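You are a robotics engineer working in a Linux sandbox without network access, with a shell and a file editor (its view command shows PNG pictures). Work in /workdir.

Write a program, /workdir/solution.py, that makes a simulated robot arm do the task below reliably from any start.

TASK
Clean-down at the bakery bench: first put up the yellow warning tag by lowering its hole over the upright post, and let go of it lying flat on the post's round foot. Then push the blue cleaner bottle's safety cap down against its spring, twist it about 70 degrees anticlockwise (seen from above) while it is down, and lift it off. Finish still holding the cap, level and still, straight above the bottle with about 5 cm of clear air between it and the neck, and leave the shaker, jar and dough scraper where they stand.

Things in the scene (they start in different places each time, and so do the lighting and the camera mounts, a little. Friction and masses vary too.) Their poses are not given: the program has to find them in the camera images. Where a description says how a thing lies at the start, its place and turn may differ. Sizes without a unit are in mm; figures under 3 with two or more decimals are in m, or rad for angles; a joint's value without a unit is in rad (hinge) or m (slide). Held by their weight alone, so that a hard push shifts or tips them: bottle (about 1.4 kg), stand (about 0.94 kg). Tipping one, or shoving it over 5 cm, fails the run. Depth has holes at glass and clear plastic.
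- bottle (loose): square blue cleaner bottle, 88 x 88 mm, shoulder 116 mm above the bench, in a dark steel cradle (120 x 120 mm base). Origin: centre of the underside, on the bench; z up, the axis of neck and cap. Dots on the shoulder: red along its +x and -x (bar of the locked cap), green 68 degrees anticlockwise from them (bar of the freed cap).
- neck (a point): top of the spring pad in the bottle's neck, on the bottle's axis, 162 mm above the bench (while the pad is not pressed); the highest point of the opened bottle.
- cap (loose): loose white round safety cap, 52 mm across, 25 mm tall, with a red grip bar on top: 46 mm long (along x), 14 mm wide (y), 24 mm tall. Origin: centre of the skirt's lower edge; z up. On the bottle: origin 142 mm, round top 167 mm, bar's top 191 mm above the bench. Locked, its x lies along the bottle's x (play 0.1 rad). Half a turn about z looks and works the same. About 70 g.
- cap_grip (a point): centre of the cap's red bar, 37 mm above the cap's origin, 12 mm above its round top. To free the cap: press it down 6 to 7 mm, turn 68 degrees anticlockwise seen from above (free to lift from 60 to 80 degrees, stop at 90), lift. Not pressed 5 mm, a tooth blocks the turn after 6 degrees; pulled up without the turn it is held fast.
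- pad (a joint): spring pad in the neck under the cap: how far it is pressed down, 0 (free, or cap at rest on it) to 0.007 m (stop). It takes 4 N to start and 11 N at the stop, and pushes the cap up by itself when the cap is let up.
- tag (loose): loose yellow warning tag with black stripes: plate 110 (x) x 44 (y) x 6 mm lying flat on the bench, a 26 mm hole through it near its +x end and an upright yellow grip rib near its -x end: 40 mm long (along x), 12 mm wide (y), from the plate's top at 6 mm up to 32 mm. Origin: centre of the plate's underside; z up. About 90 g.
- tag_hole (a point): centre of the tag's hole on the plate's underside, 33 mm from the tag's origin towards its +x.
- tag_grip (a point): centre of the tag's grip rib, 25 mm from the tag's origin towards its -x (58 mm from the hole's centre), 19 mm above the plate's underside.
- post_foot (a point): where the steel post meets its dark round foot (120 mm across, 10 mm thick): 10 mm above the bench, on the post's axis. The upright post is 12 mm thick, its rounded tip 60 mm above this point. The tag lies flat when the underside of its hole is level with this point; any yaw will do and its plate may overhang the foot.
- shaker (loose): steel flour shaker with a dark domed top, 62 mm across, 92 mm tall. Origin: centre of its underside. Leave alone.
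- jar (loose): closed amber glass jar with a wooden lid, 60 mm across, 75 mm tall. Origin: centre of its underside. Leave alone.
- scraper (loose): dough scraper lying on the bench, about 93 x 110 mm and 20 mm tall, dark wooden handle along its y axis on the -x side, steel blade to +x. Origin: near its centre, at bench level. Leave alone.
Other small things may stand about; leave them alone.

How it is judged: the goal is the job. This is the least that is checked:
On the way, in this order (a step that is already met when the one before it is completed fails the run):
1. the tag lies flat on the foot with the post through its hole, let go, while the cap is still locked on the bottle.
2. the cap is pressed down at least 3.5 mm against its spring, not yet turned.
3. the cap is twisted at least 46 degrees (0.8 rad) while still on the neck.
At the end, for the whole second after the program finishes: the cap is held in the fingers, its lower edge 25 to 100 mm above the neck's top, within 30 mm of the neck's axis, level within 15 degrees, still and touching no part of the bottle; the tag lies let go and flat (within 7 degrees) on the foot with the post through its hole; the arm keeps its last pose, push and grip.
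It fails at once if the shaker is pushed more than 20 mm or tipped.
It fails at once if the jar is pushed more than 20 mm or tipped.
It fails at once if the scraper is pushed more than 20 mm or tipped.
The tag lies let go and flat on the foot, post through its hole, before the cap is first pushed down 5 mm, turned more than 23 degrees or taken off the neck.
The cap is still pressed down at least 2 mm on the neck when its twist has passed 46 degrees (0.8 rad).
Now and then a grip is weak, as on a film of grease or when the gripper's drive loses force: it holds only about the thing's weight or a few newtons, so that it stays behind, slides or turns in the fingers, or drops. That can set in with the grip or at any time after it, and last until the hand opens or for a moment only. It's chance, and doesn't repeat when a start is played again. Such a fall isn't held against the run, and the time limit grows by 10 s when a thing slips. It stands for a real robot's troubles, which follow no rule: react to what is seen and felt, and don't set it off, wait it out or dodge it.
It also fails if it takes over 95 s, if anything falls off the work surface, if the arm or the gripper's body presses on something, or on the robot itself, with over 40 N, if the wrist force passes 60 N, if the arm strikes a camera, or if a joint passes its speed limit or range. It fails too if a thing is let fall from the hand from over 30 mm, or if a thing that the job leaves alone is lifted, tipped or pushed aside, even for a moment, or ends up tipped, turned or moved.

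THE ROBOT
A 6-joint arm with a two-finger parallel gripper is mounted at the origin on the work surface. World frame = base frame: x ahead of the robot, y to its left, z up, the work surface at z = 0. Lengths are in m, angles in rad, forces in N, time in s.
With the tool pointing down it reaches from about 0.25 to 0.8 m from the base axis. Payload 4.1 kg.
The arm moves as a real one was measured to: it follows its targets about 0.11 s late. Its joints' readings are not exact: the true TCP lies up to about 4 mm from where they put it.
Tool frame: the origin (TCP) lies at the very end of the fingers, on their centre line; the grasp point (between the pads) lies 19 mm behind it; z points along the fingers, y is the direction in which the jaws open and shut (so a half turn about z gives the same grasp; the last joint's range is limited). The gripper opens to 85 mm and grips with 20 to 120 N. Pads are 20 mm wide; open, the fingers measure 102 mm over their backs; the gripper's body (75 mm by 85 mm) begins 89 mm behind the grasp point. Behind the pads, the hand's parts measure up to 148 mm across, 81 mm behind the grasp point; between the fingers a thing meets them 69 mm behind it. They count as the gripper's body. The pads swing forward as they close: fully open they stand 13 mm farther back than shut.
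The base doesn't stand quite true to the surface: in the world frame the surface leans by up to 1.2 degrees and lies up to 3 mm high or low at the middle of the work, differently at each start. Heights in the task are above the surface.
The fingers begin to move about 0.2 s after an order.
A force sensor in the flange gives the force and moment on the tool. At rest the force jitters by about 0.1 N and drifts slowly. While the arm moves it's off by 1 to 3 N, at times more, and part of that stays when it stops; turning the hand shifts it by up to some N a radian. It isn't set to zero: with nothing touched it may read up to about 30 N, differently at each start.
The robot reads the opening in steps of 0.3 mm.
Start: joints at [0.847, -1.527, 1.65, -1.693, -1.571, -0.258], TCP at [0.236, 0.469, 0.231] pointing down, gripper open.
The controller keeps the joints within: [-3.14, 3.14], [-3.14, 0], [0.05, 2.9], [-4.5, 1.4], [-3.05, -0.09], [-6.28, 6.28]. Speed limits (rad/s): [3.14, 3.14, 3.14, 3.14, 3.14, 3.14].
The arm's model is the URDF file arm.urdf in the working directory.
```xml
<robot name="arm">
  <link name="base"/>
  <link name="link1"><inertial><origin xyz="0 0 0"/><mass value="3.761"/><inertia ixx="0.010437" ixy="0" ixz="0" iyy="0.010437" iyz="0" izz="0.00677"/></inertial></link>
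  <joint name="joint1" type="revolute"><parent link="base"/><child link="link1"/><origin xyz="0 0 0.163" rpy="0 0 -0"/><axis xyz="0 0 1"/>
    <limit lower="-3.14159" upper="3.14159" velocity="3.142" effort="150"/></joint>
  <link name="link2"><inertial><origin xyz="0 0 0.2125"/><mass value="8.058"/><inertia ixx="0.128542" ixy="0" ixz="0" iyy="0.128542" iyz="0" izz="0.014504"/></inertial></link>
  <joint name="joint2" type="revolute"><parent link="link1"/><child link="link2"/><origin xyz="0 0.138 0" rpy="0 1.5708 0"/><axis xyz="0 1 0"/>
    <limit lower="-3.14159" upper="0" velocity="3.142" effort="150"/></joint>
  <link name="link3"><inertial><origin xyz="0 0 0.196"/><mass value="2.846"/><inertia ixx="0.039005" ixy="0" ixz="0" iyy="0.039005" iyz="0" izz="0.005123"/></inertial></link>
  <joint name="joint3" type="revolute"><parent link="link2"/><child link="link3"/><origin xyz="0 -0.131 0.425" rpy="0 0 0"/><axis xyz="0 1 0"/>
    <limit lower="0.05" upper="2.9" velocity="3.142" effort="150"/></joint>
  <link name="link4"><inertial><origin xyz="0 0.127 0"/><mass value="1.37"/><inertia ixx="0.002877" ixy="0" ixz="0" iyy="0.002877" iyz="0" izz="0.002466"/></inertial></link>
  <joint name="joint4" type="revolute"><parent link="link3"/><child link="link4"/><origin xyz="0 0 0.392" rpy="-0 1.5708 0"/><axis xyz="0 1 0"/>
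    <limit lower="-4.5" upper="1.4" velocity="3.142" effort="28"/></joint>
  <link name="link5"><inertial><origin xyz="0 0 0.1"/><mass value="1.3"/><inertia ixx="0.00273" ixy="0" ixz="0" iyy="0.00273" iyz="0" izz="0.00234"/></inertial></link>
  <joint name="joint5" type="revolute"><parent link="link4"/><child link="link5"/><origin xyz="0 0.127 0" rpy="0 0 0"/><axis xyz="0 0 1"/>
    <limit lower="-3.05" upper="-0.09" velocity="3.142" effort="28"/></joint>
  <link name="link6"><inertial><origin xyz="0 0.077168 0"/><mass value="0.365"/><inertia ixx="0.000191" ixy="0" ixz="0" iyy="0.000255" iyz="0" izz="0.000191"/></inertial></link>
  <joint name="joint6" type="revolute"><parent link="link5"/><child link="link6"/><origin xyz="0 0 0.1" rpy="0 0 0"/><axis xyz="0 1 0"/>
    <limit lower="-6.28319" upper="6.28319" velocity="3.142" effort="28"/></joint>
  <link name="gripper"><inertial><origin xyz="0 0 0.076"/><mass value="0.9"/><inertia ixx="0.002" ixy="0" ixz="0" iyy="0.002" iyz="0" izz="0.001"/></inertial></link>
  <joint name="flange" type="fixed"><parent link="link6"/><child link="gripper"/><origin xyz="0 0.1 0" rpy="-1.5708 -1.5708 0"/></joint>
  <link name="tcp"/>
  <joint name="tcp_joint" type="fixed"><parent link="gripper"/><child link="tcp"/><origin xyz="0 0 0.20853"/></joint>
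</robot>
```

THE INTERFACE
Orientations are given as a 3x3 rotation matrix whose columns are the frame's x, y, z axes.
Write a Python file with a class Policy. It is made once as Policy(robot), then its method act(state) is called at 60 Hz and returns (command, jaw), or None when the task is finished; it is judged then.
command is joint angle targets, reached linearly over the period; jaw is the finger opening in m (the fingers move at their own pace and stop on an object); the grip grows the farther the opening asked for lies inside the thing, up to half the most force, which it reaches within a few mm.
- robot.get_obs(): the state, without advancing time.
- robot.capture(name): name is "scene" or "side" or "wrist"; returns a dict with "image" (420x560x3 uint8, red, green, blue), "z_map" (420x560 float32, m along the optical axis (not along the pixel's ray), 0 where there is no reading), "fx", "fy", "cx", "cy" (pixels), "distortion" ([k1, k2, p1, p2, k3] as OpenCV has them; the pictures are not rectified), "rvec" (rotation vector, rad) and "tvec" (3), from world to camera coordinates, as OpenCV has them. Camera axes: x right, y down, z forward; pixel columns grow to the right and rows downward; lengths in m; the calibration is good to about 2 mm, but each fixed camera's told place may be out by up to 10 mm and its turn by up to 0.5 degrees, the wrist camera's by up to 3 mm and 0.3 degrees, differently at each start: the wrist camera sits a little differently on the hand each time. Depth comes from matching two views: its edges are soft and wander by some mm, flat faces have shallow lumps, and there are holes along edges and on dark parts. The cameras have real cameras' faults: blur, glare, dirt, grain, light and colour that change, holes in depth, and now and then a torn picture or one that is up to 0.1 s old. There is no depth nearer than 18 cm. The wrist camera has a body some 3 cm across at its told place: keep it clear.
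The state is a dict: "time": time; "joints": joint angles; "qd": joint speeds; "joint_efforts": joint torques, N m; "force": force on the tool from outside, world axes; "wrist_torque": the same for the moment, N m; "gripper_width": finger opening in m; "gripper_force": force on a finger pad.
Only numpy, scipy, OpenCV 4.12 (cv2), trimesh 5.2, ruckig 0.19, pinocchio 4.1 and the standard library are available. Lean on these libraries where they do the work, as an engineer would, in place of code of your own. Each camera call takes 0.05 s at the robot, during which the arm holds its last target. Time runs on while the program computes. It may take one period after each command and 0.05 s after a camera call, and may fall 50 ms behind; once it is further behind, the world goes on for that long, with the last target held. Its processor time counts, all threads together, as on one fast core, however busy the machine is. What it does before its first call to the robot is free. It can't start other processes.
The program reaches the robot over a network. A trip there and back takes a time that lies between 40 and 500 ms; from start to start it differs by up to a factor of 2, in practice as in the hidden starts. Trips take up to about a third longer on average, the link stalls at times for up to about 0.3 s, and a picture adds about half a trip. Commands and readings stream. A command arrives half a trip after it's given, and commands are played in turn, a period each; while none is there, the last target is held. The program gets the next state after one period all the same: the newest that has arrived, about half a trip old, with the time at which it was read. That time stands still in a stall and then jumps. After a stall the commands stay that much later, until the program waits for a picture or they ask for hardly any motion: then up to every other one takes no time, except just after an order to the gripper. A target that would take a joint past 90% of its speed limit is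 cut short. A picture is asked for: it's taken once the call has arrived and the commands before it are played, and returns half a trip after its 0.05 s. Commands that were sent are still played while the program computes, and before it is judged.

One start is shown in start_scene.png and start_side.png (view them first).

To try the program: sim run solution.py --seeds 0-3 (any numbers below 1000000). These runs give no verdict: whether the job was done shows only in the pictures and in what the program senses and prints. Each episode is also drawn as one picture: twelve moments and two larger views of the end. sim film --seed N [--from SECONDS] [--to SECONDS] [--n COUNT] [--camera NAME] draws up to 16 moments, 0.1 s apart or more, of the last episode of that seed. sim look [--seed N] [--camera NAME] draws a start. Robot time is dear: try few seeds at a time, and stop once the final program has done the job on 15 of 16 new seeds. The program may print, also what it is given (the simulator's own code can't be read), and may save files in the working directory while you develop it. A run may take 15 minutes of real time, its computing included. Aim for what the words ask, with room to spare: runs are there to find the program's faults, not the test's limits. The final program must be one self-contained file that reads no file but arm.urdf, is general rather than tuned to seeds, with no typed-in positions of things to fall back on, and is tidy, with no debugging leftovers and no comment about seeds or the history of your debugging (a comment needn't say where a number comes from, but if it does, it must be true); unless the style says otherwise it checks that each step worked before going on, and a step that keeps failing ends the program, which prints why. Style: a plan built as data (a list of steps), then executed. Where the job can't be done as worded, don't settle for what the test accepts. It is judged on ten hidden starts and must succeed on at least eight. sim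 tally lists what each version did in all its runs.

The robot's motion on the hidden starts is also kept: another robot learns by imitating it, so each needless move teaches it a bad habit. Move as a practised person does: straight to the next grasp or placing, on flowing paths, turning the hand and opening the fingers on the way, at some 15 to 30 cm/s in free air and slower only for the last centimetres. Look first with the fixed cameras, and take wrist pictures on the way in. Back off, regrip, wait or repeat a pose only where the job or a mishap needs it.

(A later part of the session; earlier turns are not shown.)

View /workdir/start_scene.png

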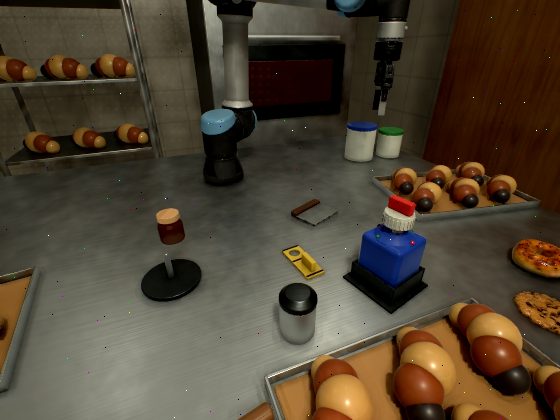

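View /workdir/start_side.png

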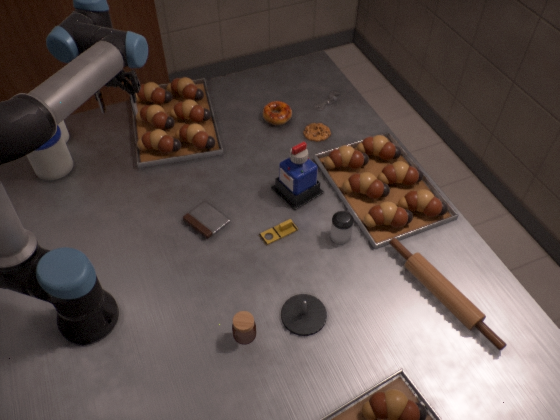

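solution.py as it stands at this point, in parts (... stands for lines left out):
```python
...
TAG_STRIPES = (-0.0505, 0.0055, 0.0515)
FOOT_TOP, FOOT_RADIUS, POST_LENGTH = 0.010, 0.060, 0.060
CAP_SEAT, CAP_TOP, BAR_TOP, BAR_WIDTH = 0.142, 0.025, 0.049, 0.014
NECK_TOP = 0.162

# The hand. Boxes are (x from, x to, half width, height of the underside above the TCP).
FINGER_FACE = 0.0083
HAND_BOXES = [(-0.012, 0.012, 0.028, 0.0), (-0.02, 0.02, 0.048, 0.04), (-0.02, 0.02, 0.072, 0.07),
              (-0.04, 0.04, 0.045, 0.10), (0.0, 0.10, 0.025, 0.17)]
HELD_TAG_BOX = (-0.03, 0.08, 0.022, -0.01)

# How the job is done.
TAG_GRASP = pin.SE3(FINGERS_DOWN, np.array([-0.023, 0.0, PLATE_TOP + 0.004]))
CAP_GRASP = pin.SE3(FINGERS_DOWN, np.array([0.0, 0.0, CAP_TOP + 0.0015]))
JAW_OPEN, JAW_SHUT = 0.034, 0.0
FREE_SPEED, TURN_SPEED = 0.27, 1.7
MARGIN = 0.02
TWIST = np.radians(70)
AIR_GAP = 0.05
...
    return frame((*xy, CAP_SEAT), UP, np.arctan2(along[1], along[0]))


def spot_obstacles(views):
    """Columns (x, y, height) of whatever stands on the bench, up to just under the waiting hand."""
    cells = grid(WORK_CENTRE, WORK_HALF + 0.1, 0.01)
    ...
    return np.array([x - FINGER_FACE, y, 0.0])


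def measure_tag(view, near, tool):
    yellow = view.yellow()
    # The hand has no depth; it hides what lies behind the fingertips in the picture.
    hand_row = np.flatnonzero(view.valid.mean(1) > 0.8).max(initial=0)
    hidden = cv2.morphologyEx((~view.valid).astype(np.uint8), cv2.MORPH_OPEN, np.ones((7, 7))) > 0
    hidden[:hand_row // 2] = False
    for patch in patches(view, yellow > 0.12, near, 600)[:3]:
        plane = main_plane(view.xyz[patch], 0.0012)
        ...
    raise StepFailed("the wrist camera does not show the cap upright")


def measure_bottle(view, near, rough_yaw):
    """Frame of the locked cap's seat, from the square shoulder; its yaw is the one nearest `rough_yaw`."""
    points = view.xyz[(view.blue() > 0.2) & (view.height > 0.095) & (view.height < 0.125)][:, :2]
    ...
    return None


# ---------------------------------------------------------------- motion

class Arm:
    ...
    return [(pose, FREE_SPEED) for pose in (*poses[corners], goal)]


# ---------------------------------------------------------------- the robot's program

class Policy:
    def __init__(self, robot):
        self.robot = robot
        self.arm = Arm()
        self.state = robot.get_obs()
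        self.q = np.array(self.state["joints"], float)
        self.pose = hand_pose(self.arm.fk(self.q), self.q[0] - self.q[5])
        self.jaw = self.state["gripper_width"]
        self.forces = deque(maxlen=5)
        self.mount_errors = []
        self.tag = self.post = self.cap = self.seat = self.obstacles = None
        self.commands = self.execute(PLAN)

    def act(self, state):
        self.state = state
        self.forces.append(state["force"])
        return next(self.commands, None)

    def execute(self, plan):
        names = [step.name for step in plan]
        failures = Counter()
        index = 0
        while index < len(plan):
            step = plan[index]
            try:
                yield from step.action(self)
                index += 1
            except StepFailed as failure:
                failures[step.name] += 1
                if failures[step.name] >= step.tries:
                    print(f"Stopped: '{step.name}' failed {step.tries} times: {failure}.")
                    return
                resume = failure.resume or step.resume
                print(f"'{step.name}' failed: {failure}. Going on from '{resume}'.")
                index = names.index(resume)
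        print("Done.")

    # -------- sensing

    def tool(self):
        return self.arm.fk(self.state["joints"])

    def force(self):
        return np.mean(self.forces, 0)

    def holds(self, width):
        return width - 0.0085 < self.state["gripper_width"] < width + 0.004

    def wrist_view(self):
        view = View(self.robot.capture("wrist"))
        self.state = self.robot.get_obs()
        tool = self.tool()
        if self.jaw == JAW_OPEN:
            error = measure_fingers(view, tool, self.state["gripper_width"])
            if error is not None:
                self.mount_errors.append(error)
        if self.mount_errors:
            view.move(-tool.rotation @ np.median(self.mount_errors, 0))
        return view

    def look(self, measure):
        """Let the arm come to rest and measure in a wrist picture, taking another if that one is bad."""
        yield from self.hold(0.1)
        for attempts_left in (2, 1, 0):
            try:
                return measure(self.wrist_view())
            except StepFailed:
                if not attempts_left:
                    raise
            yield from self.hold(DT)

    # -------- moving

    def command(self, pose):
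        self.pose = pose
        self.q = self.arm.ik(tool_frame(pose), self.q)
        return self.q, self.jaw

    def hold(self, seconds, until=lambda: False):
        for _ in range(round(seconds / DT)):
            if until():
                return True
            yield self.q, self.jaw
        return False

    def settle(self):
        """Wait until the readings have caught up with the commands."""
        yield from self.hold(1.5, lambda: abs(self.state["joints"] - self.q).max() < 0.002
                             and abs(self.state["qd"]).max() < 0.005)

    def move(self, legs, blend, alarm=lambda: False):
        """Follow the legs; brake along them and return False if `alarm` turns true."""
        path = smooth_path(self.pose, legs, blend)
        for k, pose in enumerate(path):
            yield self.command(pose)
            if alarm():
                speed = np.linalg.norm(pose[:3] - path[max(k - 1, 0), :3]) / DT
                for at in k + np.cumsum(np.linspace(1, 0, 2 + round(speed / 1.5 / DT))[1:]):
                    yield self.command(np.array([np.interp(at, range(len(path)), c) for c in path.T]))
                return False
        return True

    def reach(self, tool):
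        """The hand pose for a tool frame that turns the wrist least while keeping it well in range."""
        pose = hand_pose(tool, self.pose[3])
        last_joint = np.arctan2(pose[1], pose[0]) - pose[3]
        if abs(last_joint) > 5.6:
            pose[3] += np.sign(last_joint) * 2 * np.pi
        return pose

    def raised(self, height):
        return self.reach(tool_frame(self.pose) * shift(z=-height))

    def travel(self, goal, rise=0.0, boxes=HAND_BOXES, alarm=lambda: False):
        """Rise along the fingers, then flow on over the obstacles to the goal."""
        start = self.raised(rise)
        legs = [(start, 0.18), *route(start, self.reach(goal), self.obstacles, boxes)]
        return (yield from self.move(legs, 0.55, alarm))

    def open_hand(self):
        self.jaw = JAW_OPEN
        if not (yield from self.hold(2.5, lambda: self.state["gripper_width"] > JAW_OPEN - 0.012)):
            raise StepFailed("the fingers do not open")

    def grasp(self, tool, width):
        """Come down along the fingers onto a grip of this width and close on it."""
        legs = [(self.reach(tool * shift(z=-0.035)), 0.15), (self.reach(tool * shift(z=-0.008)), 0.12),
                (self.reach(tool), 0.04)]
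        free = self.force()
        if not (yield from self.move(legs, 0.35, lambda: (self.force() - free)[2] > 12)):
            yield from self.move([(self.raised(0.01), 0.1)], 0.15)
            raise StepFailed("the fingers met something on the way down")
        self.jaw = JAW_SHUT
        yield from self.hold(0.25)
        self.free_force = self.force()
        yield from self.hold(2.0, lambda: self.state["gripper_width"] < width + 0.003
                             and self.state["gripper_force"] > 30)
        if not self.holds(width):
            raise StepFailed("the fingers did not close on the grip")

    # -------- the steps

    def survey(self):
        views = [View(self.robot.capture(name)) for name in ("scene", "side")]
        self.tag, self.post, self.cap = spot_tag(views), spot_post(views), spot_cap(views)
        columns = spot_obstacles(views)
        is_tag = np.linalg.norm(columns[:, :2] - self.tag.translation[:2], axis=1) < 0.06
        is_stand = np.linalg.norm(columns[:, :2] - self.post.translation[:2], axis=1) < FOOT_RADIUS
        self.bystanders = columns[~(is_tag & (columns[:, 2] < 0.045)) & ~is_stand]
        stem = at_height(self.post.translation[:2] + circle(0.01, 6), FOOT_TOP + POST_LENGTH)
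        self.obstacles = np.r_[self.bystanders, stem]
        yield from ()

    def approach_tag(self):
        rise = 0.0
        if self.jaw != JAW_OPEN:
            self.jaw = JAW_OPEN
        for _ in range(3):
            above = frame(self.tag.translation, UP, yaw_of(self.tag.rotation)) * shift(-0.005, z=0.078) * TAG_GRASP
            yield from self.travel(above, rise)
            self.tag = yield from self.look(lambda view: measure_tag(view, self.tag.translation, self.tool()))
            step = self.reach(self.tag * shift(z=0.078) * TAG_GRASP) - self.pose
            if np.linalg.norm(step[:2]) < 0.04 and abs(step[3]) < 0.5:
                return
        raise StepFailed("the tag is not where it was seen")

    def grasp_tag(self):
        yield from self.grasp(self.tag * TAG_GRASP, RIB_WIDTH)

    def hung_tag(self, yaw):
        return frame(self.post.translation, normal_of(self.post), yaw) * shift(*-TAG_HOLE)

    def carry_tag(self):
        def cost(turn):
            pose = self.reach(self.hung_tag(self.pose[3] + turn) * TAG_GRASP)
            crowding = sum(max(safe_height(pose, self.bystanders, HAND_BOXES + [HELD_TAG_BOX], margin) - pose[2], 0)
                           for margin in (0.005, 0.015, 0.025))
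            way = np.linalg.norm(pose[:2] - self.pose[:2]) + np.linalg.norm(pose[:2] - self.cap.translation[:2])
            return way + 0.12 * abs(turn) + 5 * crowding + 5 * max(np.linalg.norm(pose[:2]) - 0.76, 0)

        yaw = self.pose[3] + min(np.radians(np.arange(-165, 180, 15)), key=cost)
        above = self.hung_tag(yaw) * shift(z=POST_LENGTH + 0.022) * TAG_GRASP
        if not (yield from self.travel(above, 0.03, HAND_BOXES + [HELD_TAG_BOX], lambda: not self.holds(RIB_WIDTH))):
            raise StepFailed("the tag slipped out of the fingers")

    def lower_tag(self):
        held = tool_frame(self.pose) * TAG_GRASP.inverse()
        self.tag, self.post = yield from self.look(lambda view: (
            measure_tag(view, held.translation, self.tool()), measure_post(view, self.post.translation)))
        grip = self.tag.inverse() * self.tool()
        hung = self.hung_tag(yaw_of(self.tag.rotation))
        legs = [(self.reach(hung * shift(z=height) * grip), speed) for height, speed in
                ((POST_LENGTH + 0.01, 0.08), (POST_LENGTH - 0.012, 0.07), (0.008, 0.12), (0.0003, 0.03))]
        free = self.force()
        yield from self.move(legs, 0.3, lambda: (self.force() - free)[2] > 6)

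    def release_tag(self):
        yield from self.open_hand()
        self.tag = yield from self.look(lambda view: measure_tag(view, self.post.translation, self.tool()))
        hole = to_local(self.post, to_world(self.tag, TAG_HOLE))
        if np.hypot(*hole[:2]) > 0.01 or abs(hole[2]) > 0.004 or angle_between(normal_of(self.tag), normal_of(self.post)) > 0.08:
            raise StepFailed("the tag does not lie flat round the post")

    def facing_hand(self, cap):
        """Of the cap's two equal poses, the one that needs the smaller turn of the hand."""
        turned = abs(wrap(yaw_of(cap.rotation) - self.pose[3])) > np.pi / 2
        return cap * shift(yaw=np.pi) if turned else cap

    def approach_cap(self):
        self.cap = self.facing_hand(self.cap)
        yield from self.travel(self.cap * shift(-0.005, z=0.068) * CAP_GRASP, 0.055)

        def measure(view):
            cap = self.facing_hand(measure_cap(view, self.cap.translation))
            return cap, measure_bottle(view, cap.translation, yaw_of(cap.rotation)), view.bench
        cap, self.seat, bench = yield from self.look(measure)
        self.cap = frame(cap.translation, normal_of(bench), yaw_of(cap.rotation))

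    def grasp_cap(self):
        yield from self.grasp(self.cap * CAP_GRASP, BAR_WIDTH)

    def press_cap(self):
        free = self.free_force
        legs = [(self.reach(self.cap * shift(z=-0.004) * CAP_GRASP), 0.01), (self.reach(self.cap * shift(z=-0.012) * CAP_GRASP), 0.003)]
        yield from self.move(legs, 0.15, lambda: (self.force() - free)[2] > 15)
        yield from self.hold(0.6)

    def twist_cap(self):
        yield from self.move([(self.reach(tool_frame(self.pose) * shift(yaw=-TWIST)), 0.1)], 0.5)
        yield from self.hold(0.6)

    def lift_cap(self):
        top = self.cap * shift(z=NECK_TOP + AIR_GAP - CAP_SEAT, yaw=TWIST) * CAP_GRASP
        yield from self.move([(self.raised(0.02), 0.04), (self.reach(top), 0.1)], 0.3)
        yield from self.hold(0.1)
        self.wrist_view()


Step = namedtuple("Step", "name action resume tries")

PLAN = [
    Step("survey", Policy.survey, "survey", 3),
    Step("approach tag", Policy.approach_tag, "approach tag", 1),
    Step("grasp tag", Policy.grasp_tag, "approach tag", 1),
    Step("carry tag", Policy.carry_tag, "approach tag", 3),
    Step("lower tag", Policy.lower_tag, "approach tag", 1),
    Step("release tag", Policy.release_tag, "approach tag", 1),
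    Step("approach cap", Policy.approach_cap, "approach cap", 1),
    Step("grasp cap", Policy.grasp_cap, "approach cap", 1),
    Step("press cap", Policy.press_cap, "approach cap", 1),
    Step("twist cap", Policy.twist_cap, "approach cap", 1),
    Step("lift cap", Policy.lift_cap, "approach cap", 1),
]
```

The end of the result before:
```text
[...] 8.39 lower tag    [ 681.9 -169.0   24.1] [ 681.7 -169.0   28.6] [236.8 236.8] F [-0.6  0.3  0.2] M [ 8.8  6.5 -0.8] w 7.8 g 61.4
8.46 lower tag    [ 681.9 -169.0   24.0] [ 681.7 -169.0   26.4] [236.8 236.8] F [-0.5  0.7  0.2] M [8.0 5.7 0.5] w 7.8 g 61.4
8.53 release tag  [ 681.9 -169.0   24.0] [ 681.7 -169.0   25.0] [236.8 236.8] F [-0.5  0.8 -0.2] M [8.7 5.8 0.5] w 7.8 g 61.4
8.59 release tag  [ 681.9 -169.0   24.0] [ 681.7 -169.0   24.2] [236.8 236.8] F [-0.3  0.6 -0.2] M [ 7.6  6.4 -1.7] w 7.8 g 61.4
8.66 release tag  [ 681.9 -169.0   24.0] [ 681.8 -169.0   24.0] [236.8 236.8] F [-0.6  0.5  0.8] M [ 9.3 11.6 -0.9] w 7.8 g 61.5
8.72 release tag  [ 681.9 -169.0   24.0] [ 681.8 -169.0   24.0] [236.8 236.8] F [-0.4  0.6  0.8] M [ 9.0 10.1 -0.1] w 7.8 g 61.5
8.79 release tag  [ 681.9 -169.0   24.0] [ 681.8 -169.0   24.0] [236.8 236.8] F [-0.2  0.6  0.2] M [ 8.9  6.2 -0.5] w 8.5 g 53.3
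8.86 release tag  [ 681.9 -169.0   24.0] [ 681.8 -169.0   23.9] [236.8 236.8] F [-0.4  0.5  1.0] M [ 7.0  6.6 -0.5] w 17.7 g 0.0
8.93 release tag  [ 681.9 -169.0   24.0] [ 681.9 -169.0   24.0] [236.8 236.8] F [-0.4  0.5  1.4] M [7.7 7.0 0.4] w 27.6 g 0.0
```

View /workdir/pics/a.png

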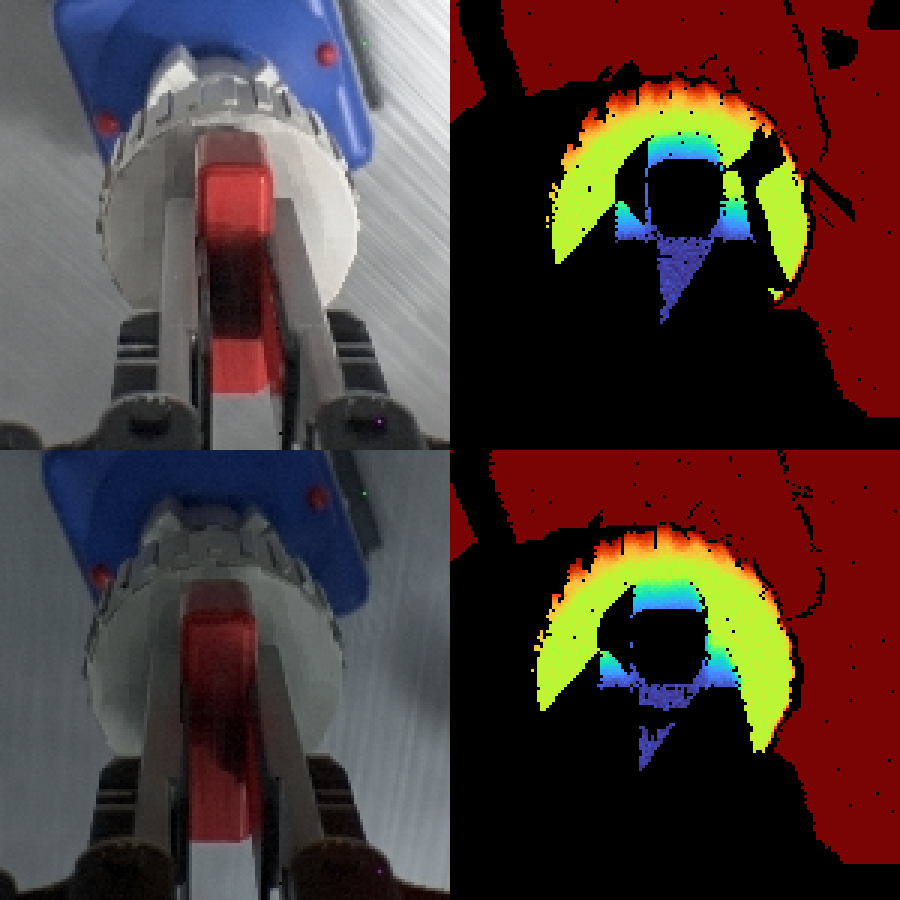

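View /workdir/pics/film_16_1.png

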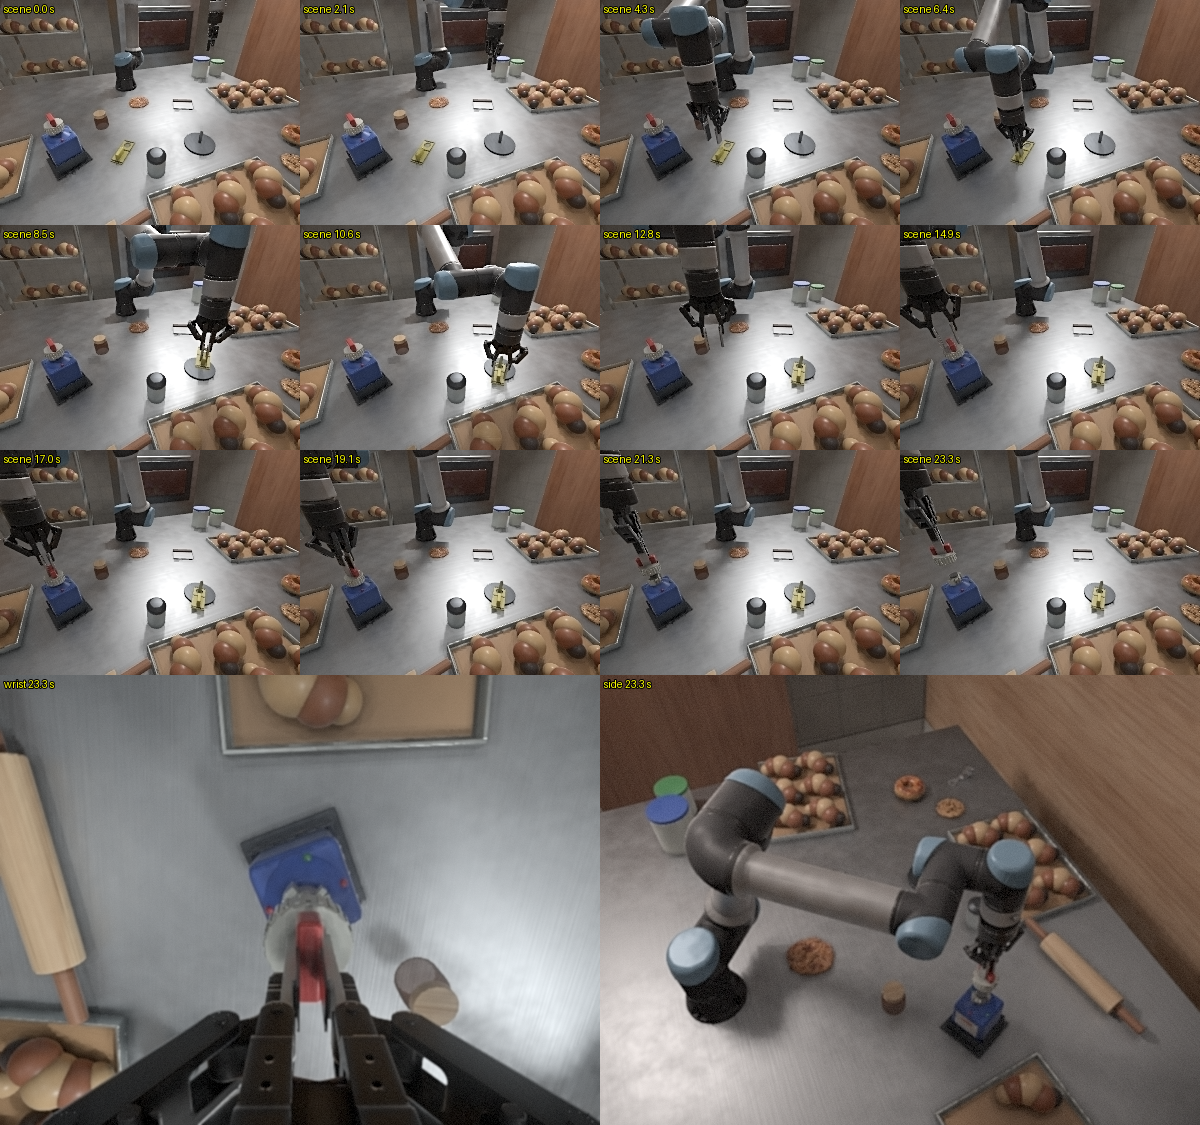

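```bash
cd /workdir; python3 - <<'E'
s=open('solution.py').read()
i=s.index('# ---------------------------------------------------------------- the robot\'s program')
s=s[:i]+'''# ---------------------------------------------------------------- the robot's program

class Policy:
    def __init__(self, robot):
        self.robot = robot
        self.arm = Arm()
        self.state = robot.get_obs()
        self.q = np.array(self.state["joints"], float)
        self.pose = hand_pose(self.arm.fk(self.q), self.q[0] - self.q[5])
        self.jaw = self.state["gripper_width"]
        self.forces = deque([self.state["force"]], maxlen=5)
        self.free_force = None      # force reading before the last grasp, with nothing touched
        self.mount_errors = []      # the wrist camera's, one per picture of the open fingers
        self.tag = self.post = self.cap = None
        self.tag_source = None      # where the tag was last picked up
        self.seat = None            # pose of the cap when it is locked on the bottle
        self.locked = True
        self.bystanders = self.obstacles = None
        self.commands = self.execute(PLAN)

    def act(self, state):
        self.state = state
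        self.forces.append(state["force"])
        return next(self.commands, None)

    def execute(self, plan):
        names = [step.name for step in plan]
        failures = Counter()
        index, remedy = 0, None
        while index < len(plan):
            step = plan[index]
            try:
                if remedy:
                    yield from remedy(self)
                if step.needed(self):
                    yield from step.action(self)
                index, remedy = index + 1, None
            except StepFailed as failure:
                failures[step.name] += 1
                if failures[step.name] >= MAX_FAILURES:
                    print(f"Stopped: '{step.name}' failed {MAX_FAILURES} times: {failure}.")
                    return
                remedy, resume = (None, failure.resume) if failure.resume else (step.remedy, step.resume)
                print(f"'{step.name}' failed: {failure}. Going on from '{resume}'.")
                index = names.index(resume)
        print("Done: the tag is on the post and the cap is held above the bottle.")

    # -------- sensing

    def tool(self):
        return self.arm.fk(self.state["joints"])

    def push(self):
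        """Upward force on the hand since before the last grasp."""
        return (np.mean(self.forces, 0) - self.free_force)[2]

    def holds(self, width):
        """Whether the shut fingers have a grip of this width between them (squeezing, they read narrow)."""
        return self.jaw == JAW_SHUT and width - 0.0085 < self.state["gripper_width"] < width + 0.004

    def holds_firmly(self, width):
        return self.holds(width) and self.state["gripper_force"] > FIRM_GRIP

    def fixed_views(self):
        return [View(self.robot.capture(name)) for name in ("scene", "side")]

    def wrist_view(self):
        view = View(self.robot.capture("wrist"))
        self.state = self.robot.get_obs()
        tool = self.tool()
        if self.jaw == JAW_OPEN:
            error = measure_fingers(view, tool, self.state["gripper_width"])
            if error is not None:
                self.mount_errors.append(error)
        if self.mount_errors:
            view.move(-tool.rotation @ np.median(self.mount_errors, 0))
        return view

    def look(self, measure):
        """Let the arm come to rest and measure in a wrist picture, taking another if that one is bad."""
        yield from self.hold(0.1)
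        for attempts_left in (2, 1, 0):
            try:
                return measure(self.wrist_view())
            except StepFailed:
                if not attempts_left:
                    raise
            yield from self.hold(DT)

    # -------- moving

    def command(self, pose):
        self.pose = pose
        self.q = self.arm.ik(tool_frame(pose), self.q)
        return self.q, self.jaw

    def hold(self, seconds, until=lambda: False):
        """Stand still; return True as soon as `until` is met."""
        for _ in range(round(seconds / DT)):
            if until():
                return True
            yield self.q, self.jaw
        return False

    def move(self, legs, blend, alarm=lambda: False):
        """Follow the legs; brake along them and return False if `alarm` turns true."""
        path = smooth_path(self.pose, legs, blend)
        for k, pose in enumerate(path):
            yield self.command(pose)
            if alarm():
                step = pose - path[max(k - 1, 0)]
                speed = max(np.linalg.norm(step[:3]), 0.15 * abs(step[3])) / DT
                for at in k + np.cumsum(np.linspace(1, 0, 2 + round(speed / BRAKING / DT))[1:]):
                    yield self.command(np.array([np.interp(at, range(len(path)), c) for c in path.T]))
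                return False
        return True

    def reach(self, tool):
        """The hand pose for a tool frame that turns the wrist least while keeping it well in range."""
        pose = hand_pose(tool, self.pose[3])
        last_joint = np.arctan2(pose[1], pose[0]) - pose[3]
        if abs(last_joint) > 5.0 and abs(pose[3] - self.pose[3]) > np.pi / 2:
            pose[3] += np.sign(last_joint) * 2 * np.pi
        return pose

    def raised(self, height):
        return self.reach(tool_frame(self.pose) * shift(z=-height))

    def travel(self, goal, rise=0.0, boxes=HAND_BOXES, alarm=lambda: False):
        """Rise along the fingers, then flow on over the obstacles to the goal."""
        start = self.raised(rise)
        legs = [(start, 0.18), *route(start, self.reach(goal), self.obstacles, boxes)]
        return (yield from self.move(legs, 0.55, alarm))

    def rise_to_clear(self, thing, top):
        """How far the fingers must rise before they can move sideways past a thing that tall."""
        x, y, z = to_local(thing, self.pose[:3])
        return max(top + 0.035 - z, 0) if np.hypot(x, y) < 0.1 else 0.0

    def open_hand(self):
        self.jaw = JAW_OPEN
        if not (yield from self.hold(2.5, lambda: self.state["gripper_width"] > JAW_OPEN - 0.012)):
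            raise StepFailed("the fingers do not open")

    def grasp(self, tool, width):
        """Come down along the fingers onto a grip of this width and close on it."""
        self.free_force = np.mean(self.forces, 0)
        legs = [(self.reach(tool * shift(z=-back)), speed) for back, speed in ((0.035, 0.15), (0.008, 0.12), (0, 0.04))]
        if not (yield from self.move(legs, 0.35, lambda: self.push() > 10)):
            yield from self.move([(self.raised(0.02), 0.15)], 0.15)
            raise StepFailed("the fingers met something on the way down")
        self.jaw = JAW_SHUT
        if not (yield from self.hold(1.8, lambda: self.holds_firmly(width))):
            raise StepFailed("the fingers have no firm hold of the grip")

    def set_down(self, tool, width):
        """Lower what is in the fingers until it rests, at the lowest to `tool`."""
        for height, speed in ((0.03, 0.08), (0.0, 0.02)):
            goal = self.reach(tool * shift(z=-height))
            if goal[2] < self.pose[2] and not (yield from self.move(
                    [(goal, speed)], 0.2, lambda: self.push() > 7 or not self.holds(width))):
                break

    # -------- steps: the survey

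    def survey(self):
        views = self.fixed_views()
        self.tag, self.post, self.cap = spot_tag(views), spot_post(views), spot_cap(views)
        columns = spot_obstacles(views)
        is_tag = np.linalg.norm(columns[:, :2] - self.tag.translation[:2], axis=1) < 0.06
        is_stand = np.linalg.norm(columns[:, :2] - self.post.translation[:2], axis=1) < FOOT_RADIUS
        self.bystanders = columns[~(is_tag & (columns[:, 2] < 0.045)) & ~is_stand]
        stem = at_height(self.post.translation[:2] + circle(0.01, 6), FOOT_TOP + POST_LENGTH)
        self.obstacles = np.r_[self.bystanders, stem]
        yield from self.hold(DT)

    # -------- steps: the tag

    def hung_tag(self, yaw):
        return frame(self.post.translation, normal_of(self.post), yaw) * shift(*-TAG_HOLE)

    def look_at_tag(self, view):
        return measure_tag(view, self.tag.translation)

    def approach_tag(self):
        self.jaw = JAW_OPEN
        for _ in range(3):
            level = frame(self.tag.translation, UP, yaw_of(self.tag.rotation))
            yield from self.travel(level * TAG_LOOK, self.rise_to_clear(self.tag, RIB_TOP))
            try:
                self.tag = yield from self.look(self.look_at_tag)
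            except StepFailed:
                self.tag = spot_tag(self.fixed_views())
                continue
            rest = self.reach(self.tag * TAG_GRASP) - self.pose
            if np.linalg.norm(rest[:2]) < 0.035 and abs(rest[3]) < 0.5:
                return
        raise StepFailed("the wrist camera does not show the tag lying rib up")

    def grasp_tag(self):
        self.tag_source = self.tag
        yield from self.grasp(self.tag * TAG_GRASP, RIB_WIDTH)

    def carry_tag(self):
        def cost(turn):
            pose = self.reach(self.hung_tag(self.pose[3] + turn) * TAG_GRASP)
            crowding = sum(max(safe_height(pose, self.bystanders, LADEN_BOXES, margin) - pose[2], 0)
                           for margin in (0.005, 0.015, 0.025))
            way = np.linalg.norm(pose[:2] - self.pose[:2]) + np.linalg.norm(pose[:2] - self.cap.translation[:2])
            return way + 0.12 * abs(turn) + 5 * crowding + 5 * max(np.linalg.norm(pose[:2]) - 0.76, 0)

        yaw = self.pose[3] + min(np.radians(np.arange(-165, 180, 15)), key=cost)
        above = self.hung_tag(yaw) * shift(z=POST_LENGTH + 0.022) * TAG_GRASP
        if not (yield from self.travel(above, 0.03, LADEN_BOXES, lambda: not self.holds(RIB_WIDTH))):
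            raise StepFailed("the tag slipped out of the fingers")

    def lower_tag(self):
        self.tag = tool_frame(self.pose) * TAG_GRASP.inverse()
        self.tag, self.post = yield from self.look(
            lambda view: (self.look_at_tag(view), measure_post(view, self.post.translation)))
        grip = self.tag.inverse() * self.tool()
        slip = grip * TAG_GRASP.inverse()
        if np.linalg.norm(grip.translation - TAG_GRASP.translation) > 0.02 or normal_of(slip)[2] < np.cos(0.5):
            raise StepFailed("the tag has slipped too far in the fingers")
        hung = self.hung_tag(yaw_of(self.tag.rotation))
        legs = [(self.reach(hung * shift(z=height) * grip), speed) for height, speed in
                ((POST_LENGTH + 0.01, 0.08), (POST_LENGTH - 0.012, 0.07), (0.008, 0.12), (0.0003, 0.03))]
        self.free_force = np.mean(self.forces, 0)
        yield from self.move(legs, 0.3, lambda: self.push() > 6 or not self.holds(RIB_WIDTH))
        height = to_local(hung, (self.tool() * grip.inverse()).translation)[2]
        if self.holds(RIB_WIDTH) and self.push() > 6 and height > 0.02:
            above = self.reach(hung * shift(z=POST_LENGTH + 0.022) * grip)
            yield from self.move([(above, 0.12)], 0.2)
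            raise StepFailed("the tag caught on the post", resume="lower tag")
        self.tag = hung

    def release_tag(self):
        def measure(view):
            self.tag = self.look_at_tag(view)
            x, y, z = to_local(self.post, to_world(self.tag, TAG_HOLE))
            if np.hypot(x, y) > 0.01 or abs(z) > 0.005 or angle_between(normal_of(self.tag), normal_of(self.post)) > 0.09:
                raise StepFailed("the tag does not lie flat round the post")

        yield from self.open_hand()
        yield from self.look(measure)

    def give_up_tag(self):
        """Remedy: put the tag back where it came from if it is still held, else expect it under the hand."""
        if self.holds(RIB_WIDTH):
            source = self.tag_source * TAG_GRASP
            if np.linalg.norm(self.pose[:3] - source.translation) > 0.01:
                yield from self.travel(source * shift(z=-0.07), 0.02, LADEN_BOXES, lambda: not self.holds(RIB_WIDTH))
            if self.holds(RIB_WIDTH):
                yield from self.set_down(source, RIB_WIDTH)
        x, y, _ = (self.tool() * TAG_GRASP.inverse()).translation
        self.tag = frame((x, y, self.tag_source.translation[2]), UP, self.pose[3])
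        yield from self.open_hand()

    # -------- steps: the cap

    def facing_hand(self, cap):
        """Of the cap's two equal poses, the one that needs the smaller turn of the hand."""
        turned = abs(wrap(yaw_of(cap.rotation) - self.pose[3])) > np.pi / 2
        return cap * shift(yaw=np.pi) if turned else cap

    def twist_left(self):
        return wrap(yaw_of(self.seat.rotation) + TWIST - yaw_of(self.cap.rotation), np.pi)

    def on_neck(self):
        return np.hypot(*to_local(self.seat, self.cap.translation)[:2]) < 0.015

    def look_at_cap(self, view):
        cap = self.facing_hand(measure_cap(view, self.cap.translation))
        if angle_between(normal_of(cap), normal_of(view.bench)) < 0.05:
            cap = frame(cap.translation, normal_of(view.bench), yaw_of(cap.rotation))
        self.cap = cap
        expected = cap if self.seat is None else self.seat
        self.seat = measure_bottle(view, expected) or expected

    def approach_cap(self):
        self.jaw = JAW_OPEN
        for _ in range(3):
            level = self.facing_hand(frame(self.cap.translation, UP, yaw_of(self.cap.rotation)))
            rise = max(self.rise_to_clear(self.tag, RIB_TOP), self.rise_to_clear(self.cap, BAR_TOP - 0.015))
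            yield from self.travel(level * CAP_LOOK, rise)
            try:
                yield from self.look(self.look_at_cap)
            except StepFailed:
                self.cap = spot_fallen_cap(self.fixed_views(), self.cap.translation)
                continue
            rest = self.reach(self.cap * CAP_GRASP) - self.pose
            if np.linalg.norm(rest[:2]) < 0.035 and abs(rest[3]) < 0.6 and rest[2] > -0.1:
                seated = self.on_neck() and abs(to_local(self.seat, self.cap.translation)[2] + 0.002) < 0.006
                self.locked = seated and abs(self.twist_left()) > np.radians(6)
                return
        raise StepFailed("the wrist camera does not show the cap standing bar up")

    def grasp_cap(self):
        yield from self.grasp(self.cap * CAP_GRASP, BAR_WIDTH)

    def cap_depth(self, tool):
        """How far a tool frame lies below the one in which the cap was grasped."""
        return CAP_GRASP.translation[2] - to_local(self.cap, tool.translation)[2]

    def pressed(self, depth):
        return self.reach(self.cap * shift(z=-depth) * CAP_GRASP)

    def press_cap(self):
        """Press through the spring until the stop is felt."""
        start = max(self.cap_depth(tool_frame(self.pose)), 0.007)
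        legs = [(self.pressed(start), 0.015), (self.pressed(0.016), 0.003)]
        yield from self.move(legs, 0.2, lambda: self.push() > STOP_FORCE or not self.holds(BAR_WIDTH))
        if self.push() <= STOP_FORCE or self.cap_depth(self.tool()) < 0.004:
            raise StepFailed("the cap did not go down to its stop")

    def twist_cap(self):
        depth = self.cap_depth(self.tool()) + HOLD_DOWN_FORCE / ARM_STIFFNESS
        turn, moment = self.twist_left(), self.state["wrist_torque"][2]
        start = hand_pose(self.cap * CAP_GRASP, self.pose[3])
        goal = self.reach(self.cap * shift(z=-depth, yaw=turn) * CAP_GRASP)
        settled = np.r_[goal[:3], start[3] + 0.1 * turn, goal[4:]]

        def eased():
            return self.push() < SPRING_FORCE

        def blocked():
            return moment - self.state["wrist_torque"][2] > 0.6 or not self.holds_firmly(BAR_WIDTH)

        def arrived():
            return abs(hand_pose(self.tool(), goal[3])[3] - goal[3]) < 0.1

        if (yield from self.move([(settled, 0.01), (goal, 0.1)], 0.4, lambda: eased() or blocked())):
            yield from self.hold(1.0, lambda: arrived() or blocked())
        self.cap = self.cap * shift(yaw=self.pose[3] - start[3])
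        if blocked():
            raise StepFailed("the cap does not turn with the fingers")
        if abs(self.twist_left()) > 0.05:
            raise StepFailed("the cap came up while it was turned", resume="press cap")

    def held_cap(self):
        """The cap's pose at the end: level and straight above the neck."""
        centre = self.cap if self.on_neck() else self.seat
        lift = NECK_TOP + AIR_GAP - CAP_SEAT - to_local(self.seat, centre.translation)[2]
        return frame(centre.translation, normal_of(self.seat), self.pose[3]) * shift(z=lift)

    def lift_cap(self):
        def alarm():
            return self.push() < -7 or not self.holds(BAR_WIDTH)

        goal = self.held_cap() * CAP_GRASP
        if self.on_neck():
            done = yield from self.move([(self.pressed(-0.01), 0.04), (self.reach(goal), 0.12)], 0.3, alarm)
        else:
            done = yield from self.travel(goal, 0.03, LADEN_BOXES, alarm)
        if not done:
            raise StepFailed("the cap is held fast" if self.holds(BAR_WIDTH) else "the cap slipped out of the fingers")

    def check_cap(self):
        slide, tilt = yield from self.look(lambda view: measure_held_cap(view, self.tool()))
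        if not self.holds_firmly(BAR_WIDTH) or self.push() < -7 or slide > 0.006 or tilt > 0.14:
            raise StepFailed("the cap does not sit firm and level in the fingers")

    def give_up_cap(self):
        """Remedy: rest the cap on the neck if it is still held, and let go of it."""
        if not self.on_neck() and self.pose[2] > self.seat.translation[2] + BAR_TOP:
            self.cap = frame(self.seat.translation, normal_of(self.seat), self.pose[3])
        rest = frame(self.cap.translation, normal_of(self.cap), self.pose[3]) * CAP_GRASP
        if self.cap_depth(tool_frame(self.pose)) > 0:
            yield from self.move([(self.reach(rest), 0.03)], 0.2)
        elif self.holds(BAR_WIDTH):
            yield from self.set_down(rest, BAR_WIDTH)
        yield from self.open_hand()


# A step runs if it is `needed`. When it fails, its `remedy` runs and the plan goes on from `resume`.
Step = namedtuple("Step", "name action remedy resume needed", defaults=[lambda policy: True])

PLAN = [
    Step("survey", Policy.survey, None, "survey"),
    Step("approach tag", Policy.approach_tag, None, "approach tag"),
    Step("grasp tag", Policy.grasp_tag, Policy.open_hand, "approach tag"),
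    Step("carry tag", Policy.carry_tag, Policy.give_up_tag, "approach tag"),
    Step("lower tag", Policy.lower_tag, Policy.give_up_tag, "approach tag"),
    Step("release tag", Policy.release_tag, None, "approach tag"),
    Step("approach cap", Policy.approach_cap, None, "approach cap"),
    Step("grasp cap", Policy.grasp_cap, Policy.open_hand, "approach cap"),
    Step("press cap", Policy.press_cap, Policy.give_up_cap, "approach cap", lambda policy: policy.locked),
    Step("twist cap", Policy.twist_cap, Policy.give_up_cap, "approach cap", lambda policy: policy.locked),
    Step("lift cap", Policy.lift_cap, Policy.give_up_cap, "approach cap"),
    Step("check cap", Policy.check_cap, Policy.give_up_cap, "approach cap"),
]
'''
def rep(a,b):
    global s
    assert a in s,a
    s=s.replace(a,b)
rep('HELD_TAG_BOX = (-0.03, 0.08, 0.022, -0.01)','LADEN_BOXES = HAND_BOXES + [(-0.03, 0.08, 0.022, -0.01)]\nARM_STIFFNESS = 10000.0')
rep('JAW_OPEN, JAW_SHUT = 0.034, 0.0\nFREE_SPEED, TURN_SPEED = 0.27, 1.7\n','''TAG_LOOK = pin.SE3(FINGERS_DOWN, TAG_GRASP.translation + [-0.005, 0.0, 0.078])
CAP_LOOK = pin.SE3(FINGERS_DOWN, CAP_GRASP.translation + [-0.005, 0.0, 0.068])
JAW_OPEN, JAW_SHUT, FIRM_GRIP = 0.034, 0.0, 25.0
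FREE_SPEED, TURN_SPEED, BRAKING = 0.27, 1.7, 1.5
SPRING_FORCE, STOP_FORCE, HOLD_DOWN_FORCE = 11.0, 14.0, 18.0
MAX_FAILURES = 4
''')
rep('def measure_tag(view, near, tool):','def measure_tag(view, near):')
rep('''    hand_row = np.flatnonzero(view.valid.mean(1) > 0.8).max(initial=0)
''','')
rep("hidden[:hand_row // 2] = False","hidden[:len(hidden) // 2] = False")
rep("# The hand has no depth; it hides what lies behind the fingertips in the picture.","# The hand fills part of the picture's lower half and is too near to have depth.")
i=s.index('def measure_bottle');j=s.index('# ---------------------------------------------------------------- motion')
s=s[:i]+'''def measure_held_cap(view, tool):
    """How far the cap's round top lies beyond the fingertips, and its tilt in the fingers."""
    points = to_local(tool, view.xyz[view.valid & (view.depth < 0.24)])
    x, y, z = points.T
    beside = (np.hypot(x, y) < 0.023) & (abs(y) > 0.009) & ((x > 0.012) | (abs(y) > 0.015)) & (abs(z) < 0.025)
    lid = main_plane(points[beside], 0.0008)
    if lid is None:
        raise StepFailed("the wrist camera does not show the cap in the fingers")
    return lid.translation @ normal_of(lid), angle_between(normal_of(lid), UP)


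def measure_bottle(view, expected):
    """The locked cap's pose, from the bottle's square shoulder, or None if that is not in full view."""
    points = view.xyz[(view.blue() > 0.2) & (view.height > 0.095) & (view.height < 0.125)][:, :2]
    points = points[np.linalg.norm(points - expected.translation[:2], axis=1) < 0.09]
    if len(points) < 300:
        return None
    centre, sides, degrees = cv2.minAreaRect(points * 1000)
    if max(abs(np.array(sides) / 1000 - BOTTLE_WIDTH)) > 0.008:
        return None
    yaw = yaw_of(expected.rotation)
    yaw += wrap(np.radians(degrees) - yaw, np.pi / 2)
    shoulder = frame(view.over_bench(np.array(centre) / 1000, SHOULDER_TOP), normal_of(view.bench), yaw)
    return shoulder * shift(z=CAP_SEAT - SHOULDER_TOP)


'''+s[j:]
rep('NECK_TOP = 0.162','BOTTLE_WIDTH, SHOULDER_TOP, NECK_TOP = 0.088, 0.116, 0.162')
rep('def spot_obstacles','''def spot_fallen_cap(views, near):
    """Find the reddest small thing within bouncing distance of where the cap was."""
    cells = grid(near, 0.3, 0.01)
    bars = [(v.red() > 0.45) & (v.height > 0.02) & (v.height < 0.22) for v in views]
    points = np.concatenate([at_height(v.xyz[bar][:, :2], v.height[bar]) for v, bar in zip(views, bars)])
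    counts = cv2.blur(tally(points, cells), (5, 5)) * in_reach(cells)
    bar = points[np.linalg.norm(points[:, :2] - cells[peak(counts)], axis=1) < 0.04]
    if len(bar) < 15:
        raise StepFailed("no camera shows the cap")
    along = np.linalg.eigh(np.cov(bar[:, :2].T))[1][:, 1]
    x, y, z = np.median(bar, 0)
    return frame((x, y, max(z - BAR_TOP + 0.008, 0)), UP, np.arctan2(along[1], along[0]))


def spot_obstacles''')
open('solution.py','w').write(s)
E
sed -i "s/'measure_bottle','measure_fingers'/'measure_bottle','measure_fingers','measure_held_cap'/" mkdev.sh; ./mkdev.sh; mkdir -p old; mv runs/* old/; sim run dev.py --seeds 2-7
```

```text
seed 2: ran (20.18 s, 0.29 s of it while the program computed)
  peaks (forces smoothed over 0.04 s; joint_speed as a share of its limit): {'wrist_N': 19.74, 'joint_speed': 0.63}
  printed:
    0.00 survey
    0.55 approach tag
          measure_fingers [-0.7  0.5  0. ]
          measure_tag (array([462. ,  -3.6,   0.8]), -138.8, array([0.6, 0.2]))
    3.48 grasp tag
    5.08 carry tag
    8.60 lower tag
          measure_tag (array([611.7, -80.9,  91.4]), -49.4, array([0.1, 0. ]))
          measure_post (array([ 628.9, -110.3,   10.7]), 0.0, array([0.4, 0.1]))
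    10.33 release tag
          measure_fingers [-0.7  0.4  0. ]
          measure_tag (array([607. , -85.4,  10.6]), -49.0, array([ 0.5, -0.1]))
    11.10 approach cap
          measure_fingers [-0.7  0.4  0. ]
          measure_cap (array([651.4, 176.2, 146.9]), 157.6, array([ 0.3, -0.4]))
          measure_bottle (array([651.7, 175.6, 147.4]), -22.9, array([ 0.3, -0.1]))
    13.49 grasp cap
    14.93 press cap
    16.12 twist cap
    17.23 lift cap
    18.49 check cap
          measure_held_cap (np.float64(0.0022867138381194034), np.float64(0.004016038627233234))
    Done: the tag is on the post and the cap is held above the bottle.
    log runs/1799217193_8890.pkl t 18.5917
seed 3: ran (19.79 s, 0.37 s of it while the program computed)
  peaks (forces smoothed over 0.04 s; joint_speed as a share of its limit): {'wrist_N': 22.18, 'joint_speed': 0.6}
  printed:
    0.00 survey
    0.70 approach tag
          measure_fingers [ 1.7 -0.3  0. ]
          measure_tag (array([510.5, -25.6,   0.6]), 166.3, array([-0.1, -0.9]))
    3.96 grasp tag
    5.64 carry tag
    7.46 lower tag
          measure_tag (array([591. ,  92. ,  91.5]), 61.1, array([-0.1,  0.2]))
          measure_post (array([597.1, 118.5,  13.2]), -0.0, array([ 0.1, -0.9]))
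    9.33 release tag
          measure_fingers [ 1.7 -0.2  0. ]
          measure_tag (array([581.1,  89.5,  12.7]), 61.3, array([ 0.2, -0.7]))
    10.26 approach cap
          measure_fingers [ 1.5 -0.4  0. ]
          measure_cap (array([ 580.6, -171.7,  143.6]), -174.7, array([ 0.4, -0.4]))
          measure_bottle None
    12.71 grasp cap
    14.26 press cap
    15.47 twist cap
    16.64 lift cap
    17.91 check cap
          measure_held_cap (np.float64(0.002297096051493126), np.float64(0.004649599954003056))
    Done: the tag is on the post and the cap is held above the bottle.
    log runs/1799217193_8896.pkl t 18.0083
seed 4: ran (18.98 s, 0.33 s of it while the program computed)
  peaks (forces smoothed over 0.04 s; joint_speed as a share of its limit): {'wrist_N': 20.6, 'joint_speed': 0.58}
  printed:
    0.00 survey
    0.53 approach tag
          measure_fingers [ 1.3 -0.1  0. ]
          measure_tag (array([596.1,  46.4,   0.6]), -136.9, array([-0.5,  0.8]))
    3.55 grasp tag
    5.13 carry tag
    7.12 lower tag
          measure_tag (array([ 596.8, -234.6,   92.1]), -137.0, array([0.1, 0.1]))
          measure_post (array([ 575.6, -254.9,   12.4]), -0.0, array([-0.5,  0.9]))
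    8.82 release tag
          measure_fingers [ 1.4 -0.   0. ]
          measure_tag (array([ 600. , -232.3,   12.4]), -136.7, array([-0.5,  0.9]))
    9.54 approach cap
          measure_fingers [ 1.3 -0.2  0. ]
          measure_cap (array([651.8, 286.1, 141.6]), 156.5, array([-0.5,  0.7]))
          measure_bottle (array([653.6, 286.4, 140.9]), 157.0, array([-0.6,  0.8]))
    12.72 grasp cap
    14.19 press cap
    15.01 twist cap
    16.12 lift cap
    17.34 check cap
          measure_held_cap (np.float64(0.003242030154571878), np.float64(0.003575621607071289))
    Done: the tag is on the post and the cap is held above the bottle.
    log runs/1799217195_8891.pkl t 17.4417
seed 5: ran (22.32 s, 0.32 s of it while the program computed)
  peaks (forces smoothed over 0.04 s; joint_speed as a share of its limit): {'wrist_N': 25.03, 'joint_speed': 0.54}
  printed:
    0.00 survey
    0.62 approach tag
          measure_fingers [3.3 0.8 0. ]
          measure_tag (array([464. , 111.7,   0.7]), 175.0, array([0.8, 0.3]))
    3.32 grasp tag
    4.96 carry tag
    6.56 lower tag
          measure_tag (array([559.8, 309.2,  91.7]), 174.9, array([-0.2,  0.1]))
          measure_post (array([528.3, 314.4,  15.3]), 0.0, array([0.7, 0.2]))
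    8.27 release tag
          measure_fingers [3.2 0.7 0. ]
          measure_tag (array([561.3, 311.7,  15.2]), 175.0, array([0.8, 0.2]))
    9.08 approach cap
          measure_fingers [3.2 0.8 0. ]
          measure_cap (array([ 458.6, -173.4,  137.6]), 168.4, array([0.8, 0.6]))
          measure_bottle (array([ 460.4, -172.6,  137.5]), 167.7, array([0.8, 0.5]))
    12.32 grasp cap
    13.85 press cap
    14.92 twist cap
    'twist cap' failed: the cap does not turn with the fingers. Going on from 'approach cap'.
    16.80 approach cap
          measure_fingers [3.2 0.8 0. ]
          measure_cap (array([ 458.9, -173.1,  137.4]), 53.0, array([0.8, 0.2]))
          measure_bottle (array([ 457.6, -169.6,  137.4]), 168.9, array([0.7, 0.5]))
    18.07 grasp cap
    19.55 lift cap
    20.58 check cap
          measure_held_cap (np.float64(0.0017922431152369168), np.float64(0.014922733307325915))
    Done: the tag is on the post and the cap is held above the bottle.
    log runs/1799217197_8894.pkl t 20.6833
seed 6: ran (21.67 s, 0.35 s of it while the program computed)
  peaks (forces smoothed over 0.04 s; joint_speed as a share of its limit): {'wrist_N': 20.42, 'joint_speed': 0.54}
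  printed:
    0.00 survey
    0.50 approach tag
          measure_fingers [1.  0.9 0. ]
          measure_tag (array([619.3, -22.3,   5.8]), 152.4, array([-0.1,  1. ]))
    3.97 grasp tag
    5.52 carry tag
    6.78 lower tag
          measure_tag (array([ 578.8, -128.4,   91.5]), 152.1, array([-0.1, -0. ]))
          measure_post (array([ 542.7, -112.7,   16.6]), 0.0, array([-0.1,  1.1]))
    8.47 release tag
          measure_fingers [1.  0.9 0. ]
          measure_tag (array([ 571.9, -128. ,   16. ]), 152.3, array([-0.2,  1. ]))
    9.19 approach cap
          measure_fingers [1.  0.7 0. ]
          measure_cap (array([565.4, 150.2, 148.8]), 170.7, array([-0.2,  1. ]))
          measure_bottle (array([566.5, 151.3, 149. ]), 173.7, array([-0.2,  1. ]))
    11.67 grasp cap
    13.10 press cap
    14.22 twist cap
    'twist cap' failed: the cap does not turn with the fingers. Going on from 'approach cap'.
    16.17 approach cap
          measure_fingers [1.  0.8 0. ]
          measure_cap (array([565.7, 150.7, 148.7]), 63.7, array([0.2, 0.8]))
          measure_bottle (array([563.9, 152.8, 149.1]), 172.2, array([-0.2,  0.9]))
    17.45 grasp cap
    18.95 lift cap
    20.00 check cap
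          measure_held_cap (np.float64(0.0023088925719975274), np.float64(0.008446899478667147))
    Done: the tag is on the post and the cap is held above the bottle.
    log runs/1799217225_9990.pkl t 20.1
seed 7: ran (21.22 s, 0.33 s of it while the program computed)
  peaks (forces smoothed over 0.04 s; joint_speed as a share of its limit): {'wrist_N': 21.02, 'joint_speed': 0.54}
  printed:
    0.00 survey
    0.68 approach tag
          measure_fingers [ 1.  -0.8  0. ]
          measure_tag (array([548.4, -82. ,   2.1]), -156.0, array([ 0.8, -0.3]))
    4.10 grasp tag
    5.78 carry tag
    8.09 lower tag
          measure_tag (array([674.2, 300.5,  91.7]), 173.4, array([0. , 0.1]))
          measure_post (array([641.9, 297.4,  20.3]), -0.0, array([ 0.7, -0.5]))
    9.89 release tag
          measure_fingers [ 0.9 -0.9  0. ]
          measure_tag (array([674.7, 293.9,  20.7]), 173.7, array([ 0.6, -0.6]))
    10.82 approach cap
          measure_fingers [ 0.8 -0.8  0. ]
          measure_cap (array([ 645.1, -211.2,  143.7]), 164.0, array([ 0.7, -0.1]))
          measure_bottle (array([ 646.3, -209.6,  143.4]), 164.5, array([ 0.7, -0.3]))
    14.13 grasp cap
    15.68 press cap
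    16.98 twist cap
    18.15 lift cap
    19.40 check cap
          measure_held_cap (np.float64(0.0022439591178749357), np.float64(0.017049452494687613))
    Done: the tag is on the post and the cap is held above the bottle.
    log runs/1799217220_9993.pkl t 19.5
seed 2 drawn, picture: /workdir/pics/film_22_2.png
seed 3 drawn, picture: /workdir/pics/film_22_3.png
seed 4 drawn, picture: /workdir/pics/film_22_4.png
seed 5 drawn, picture: /workdir/pics/film_22_5.png
seed 6 drawn, picture: /workdir/pics/film_22_6.png
seed 7 drawn, picture: /workdir/pics/film_22_7.png
6 run
```

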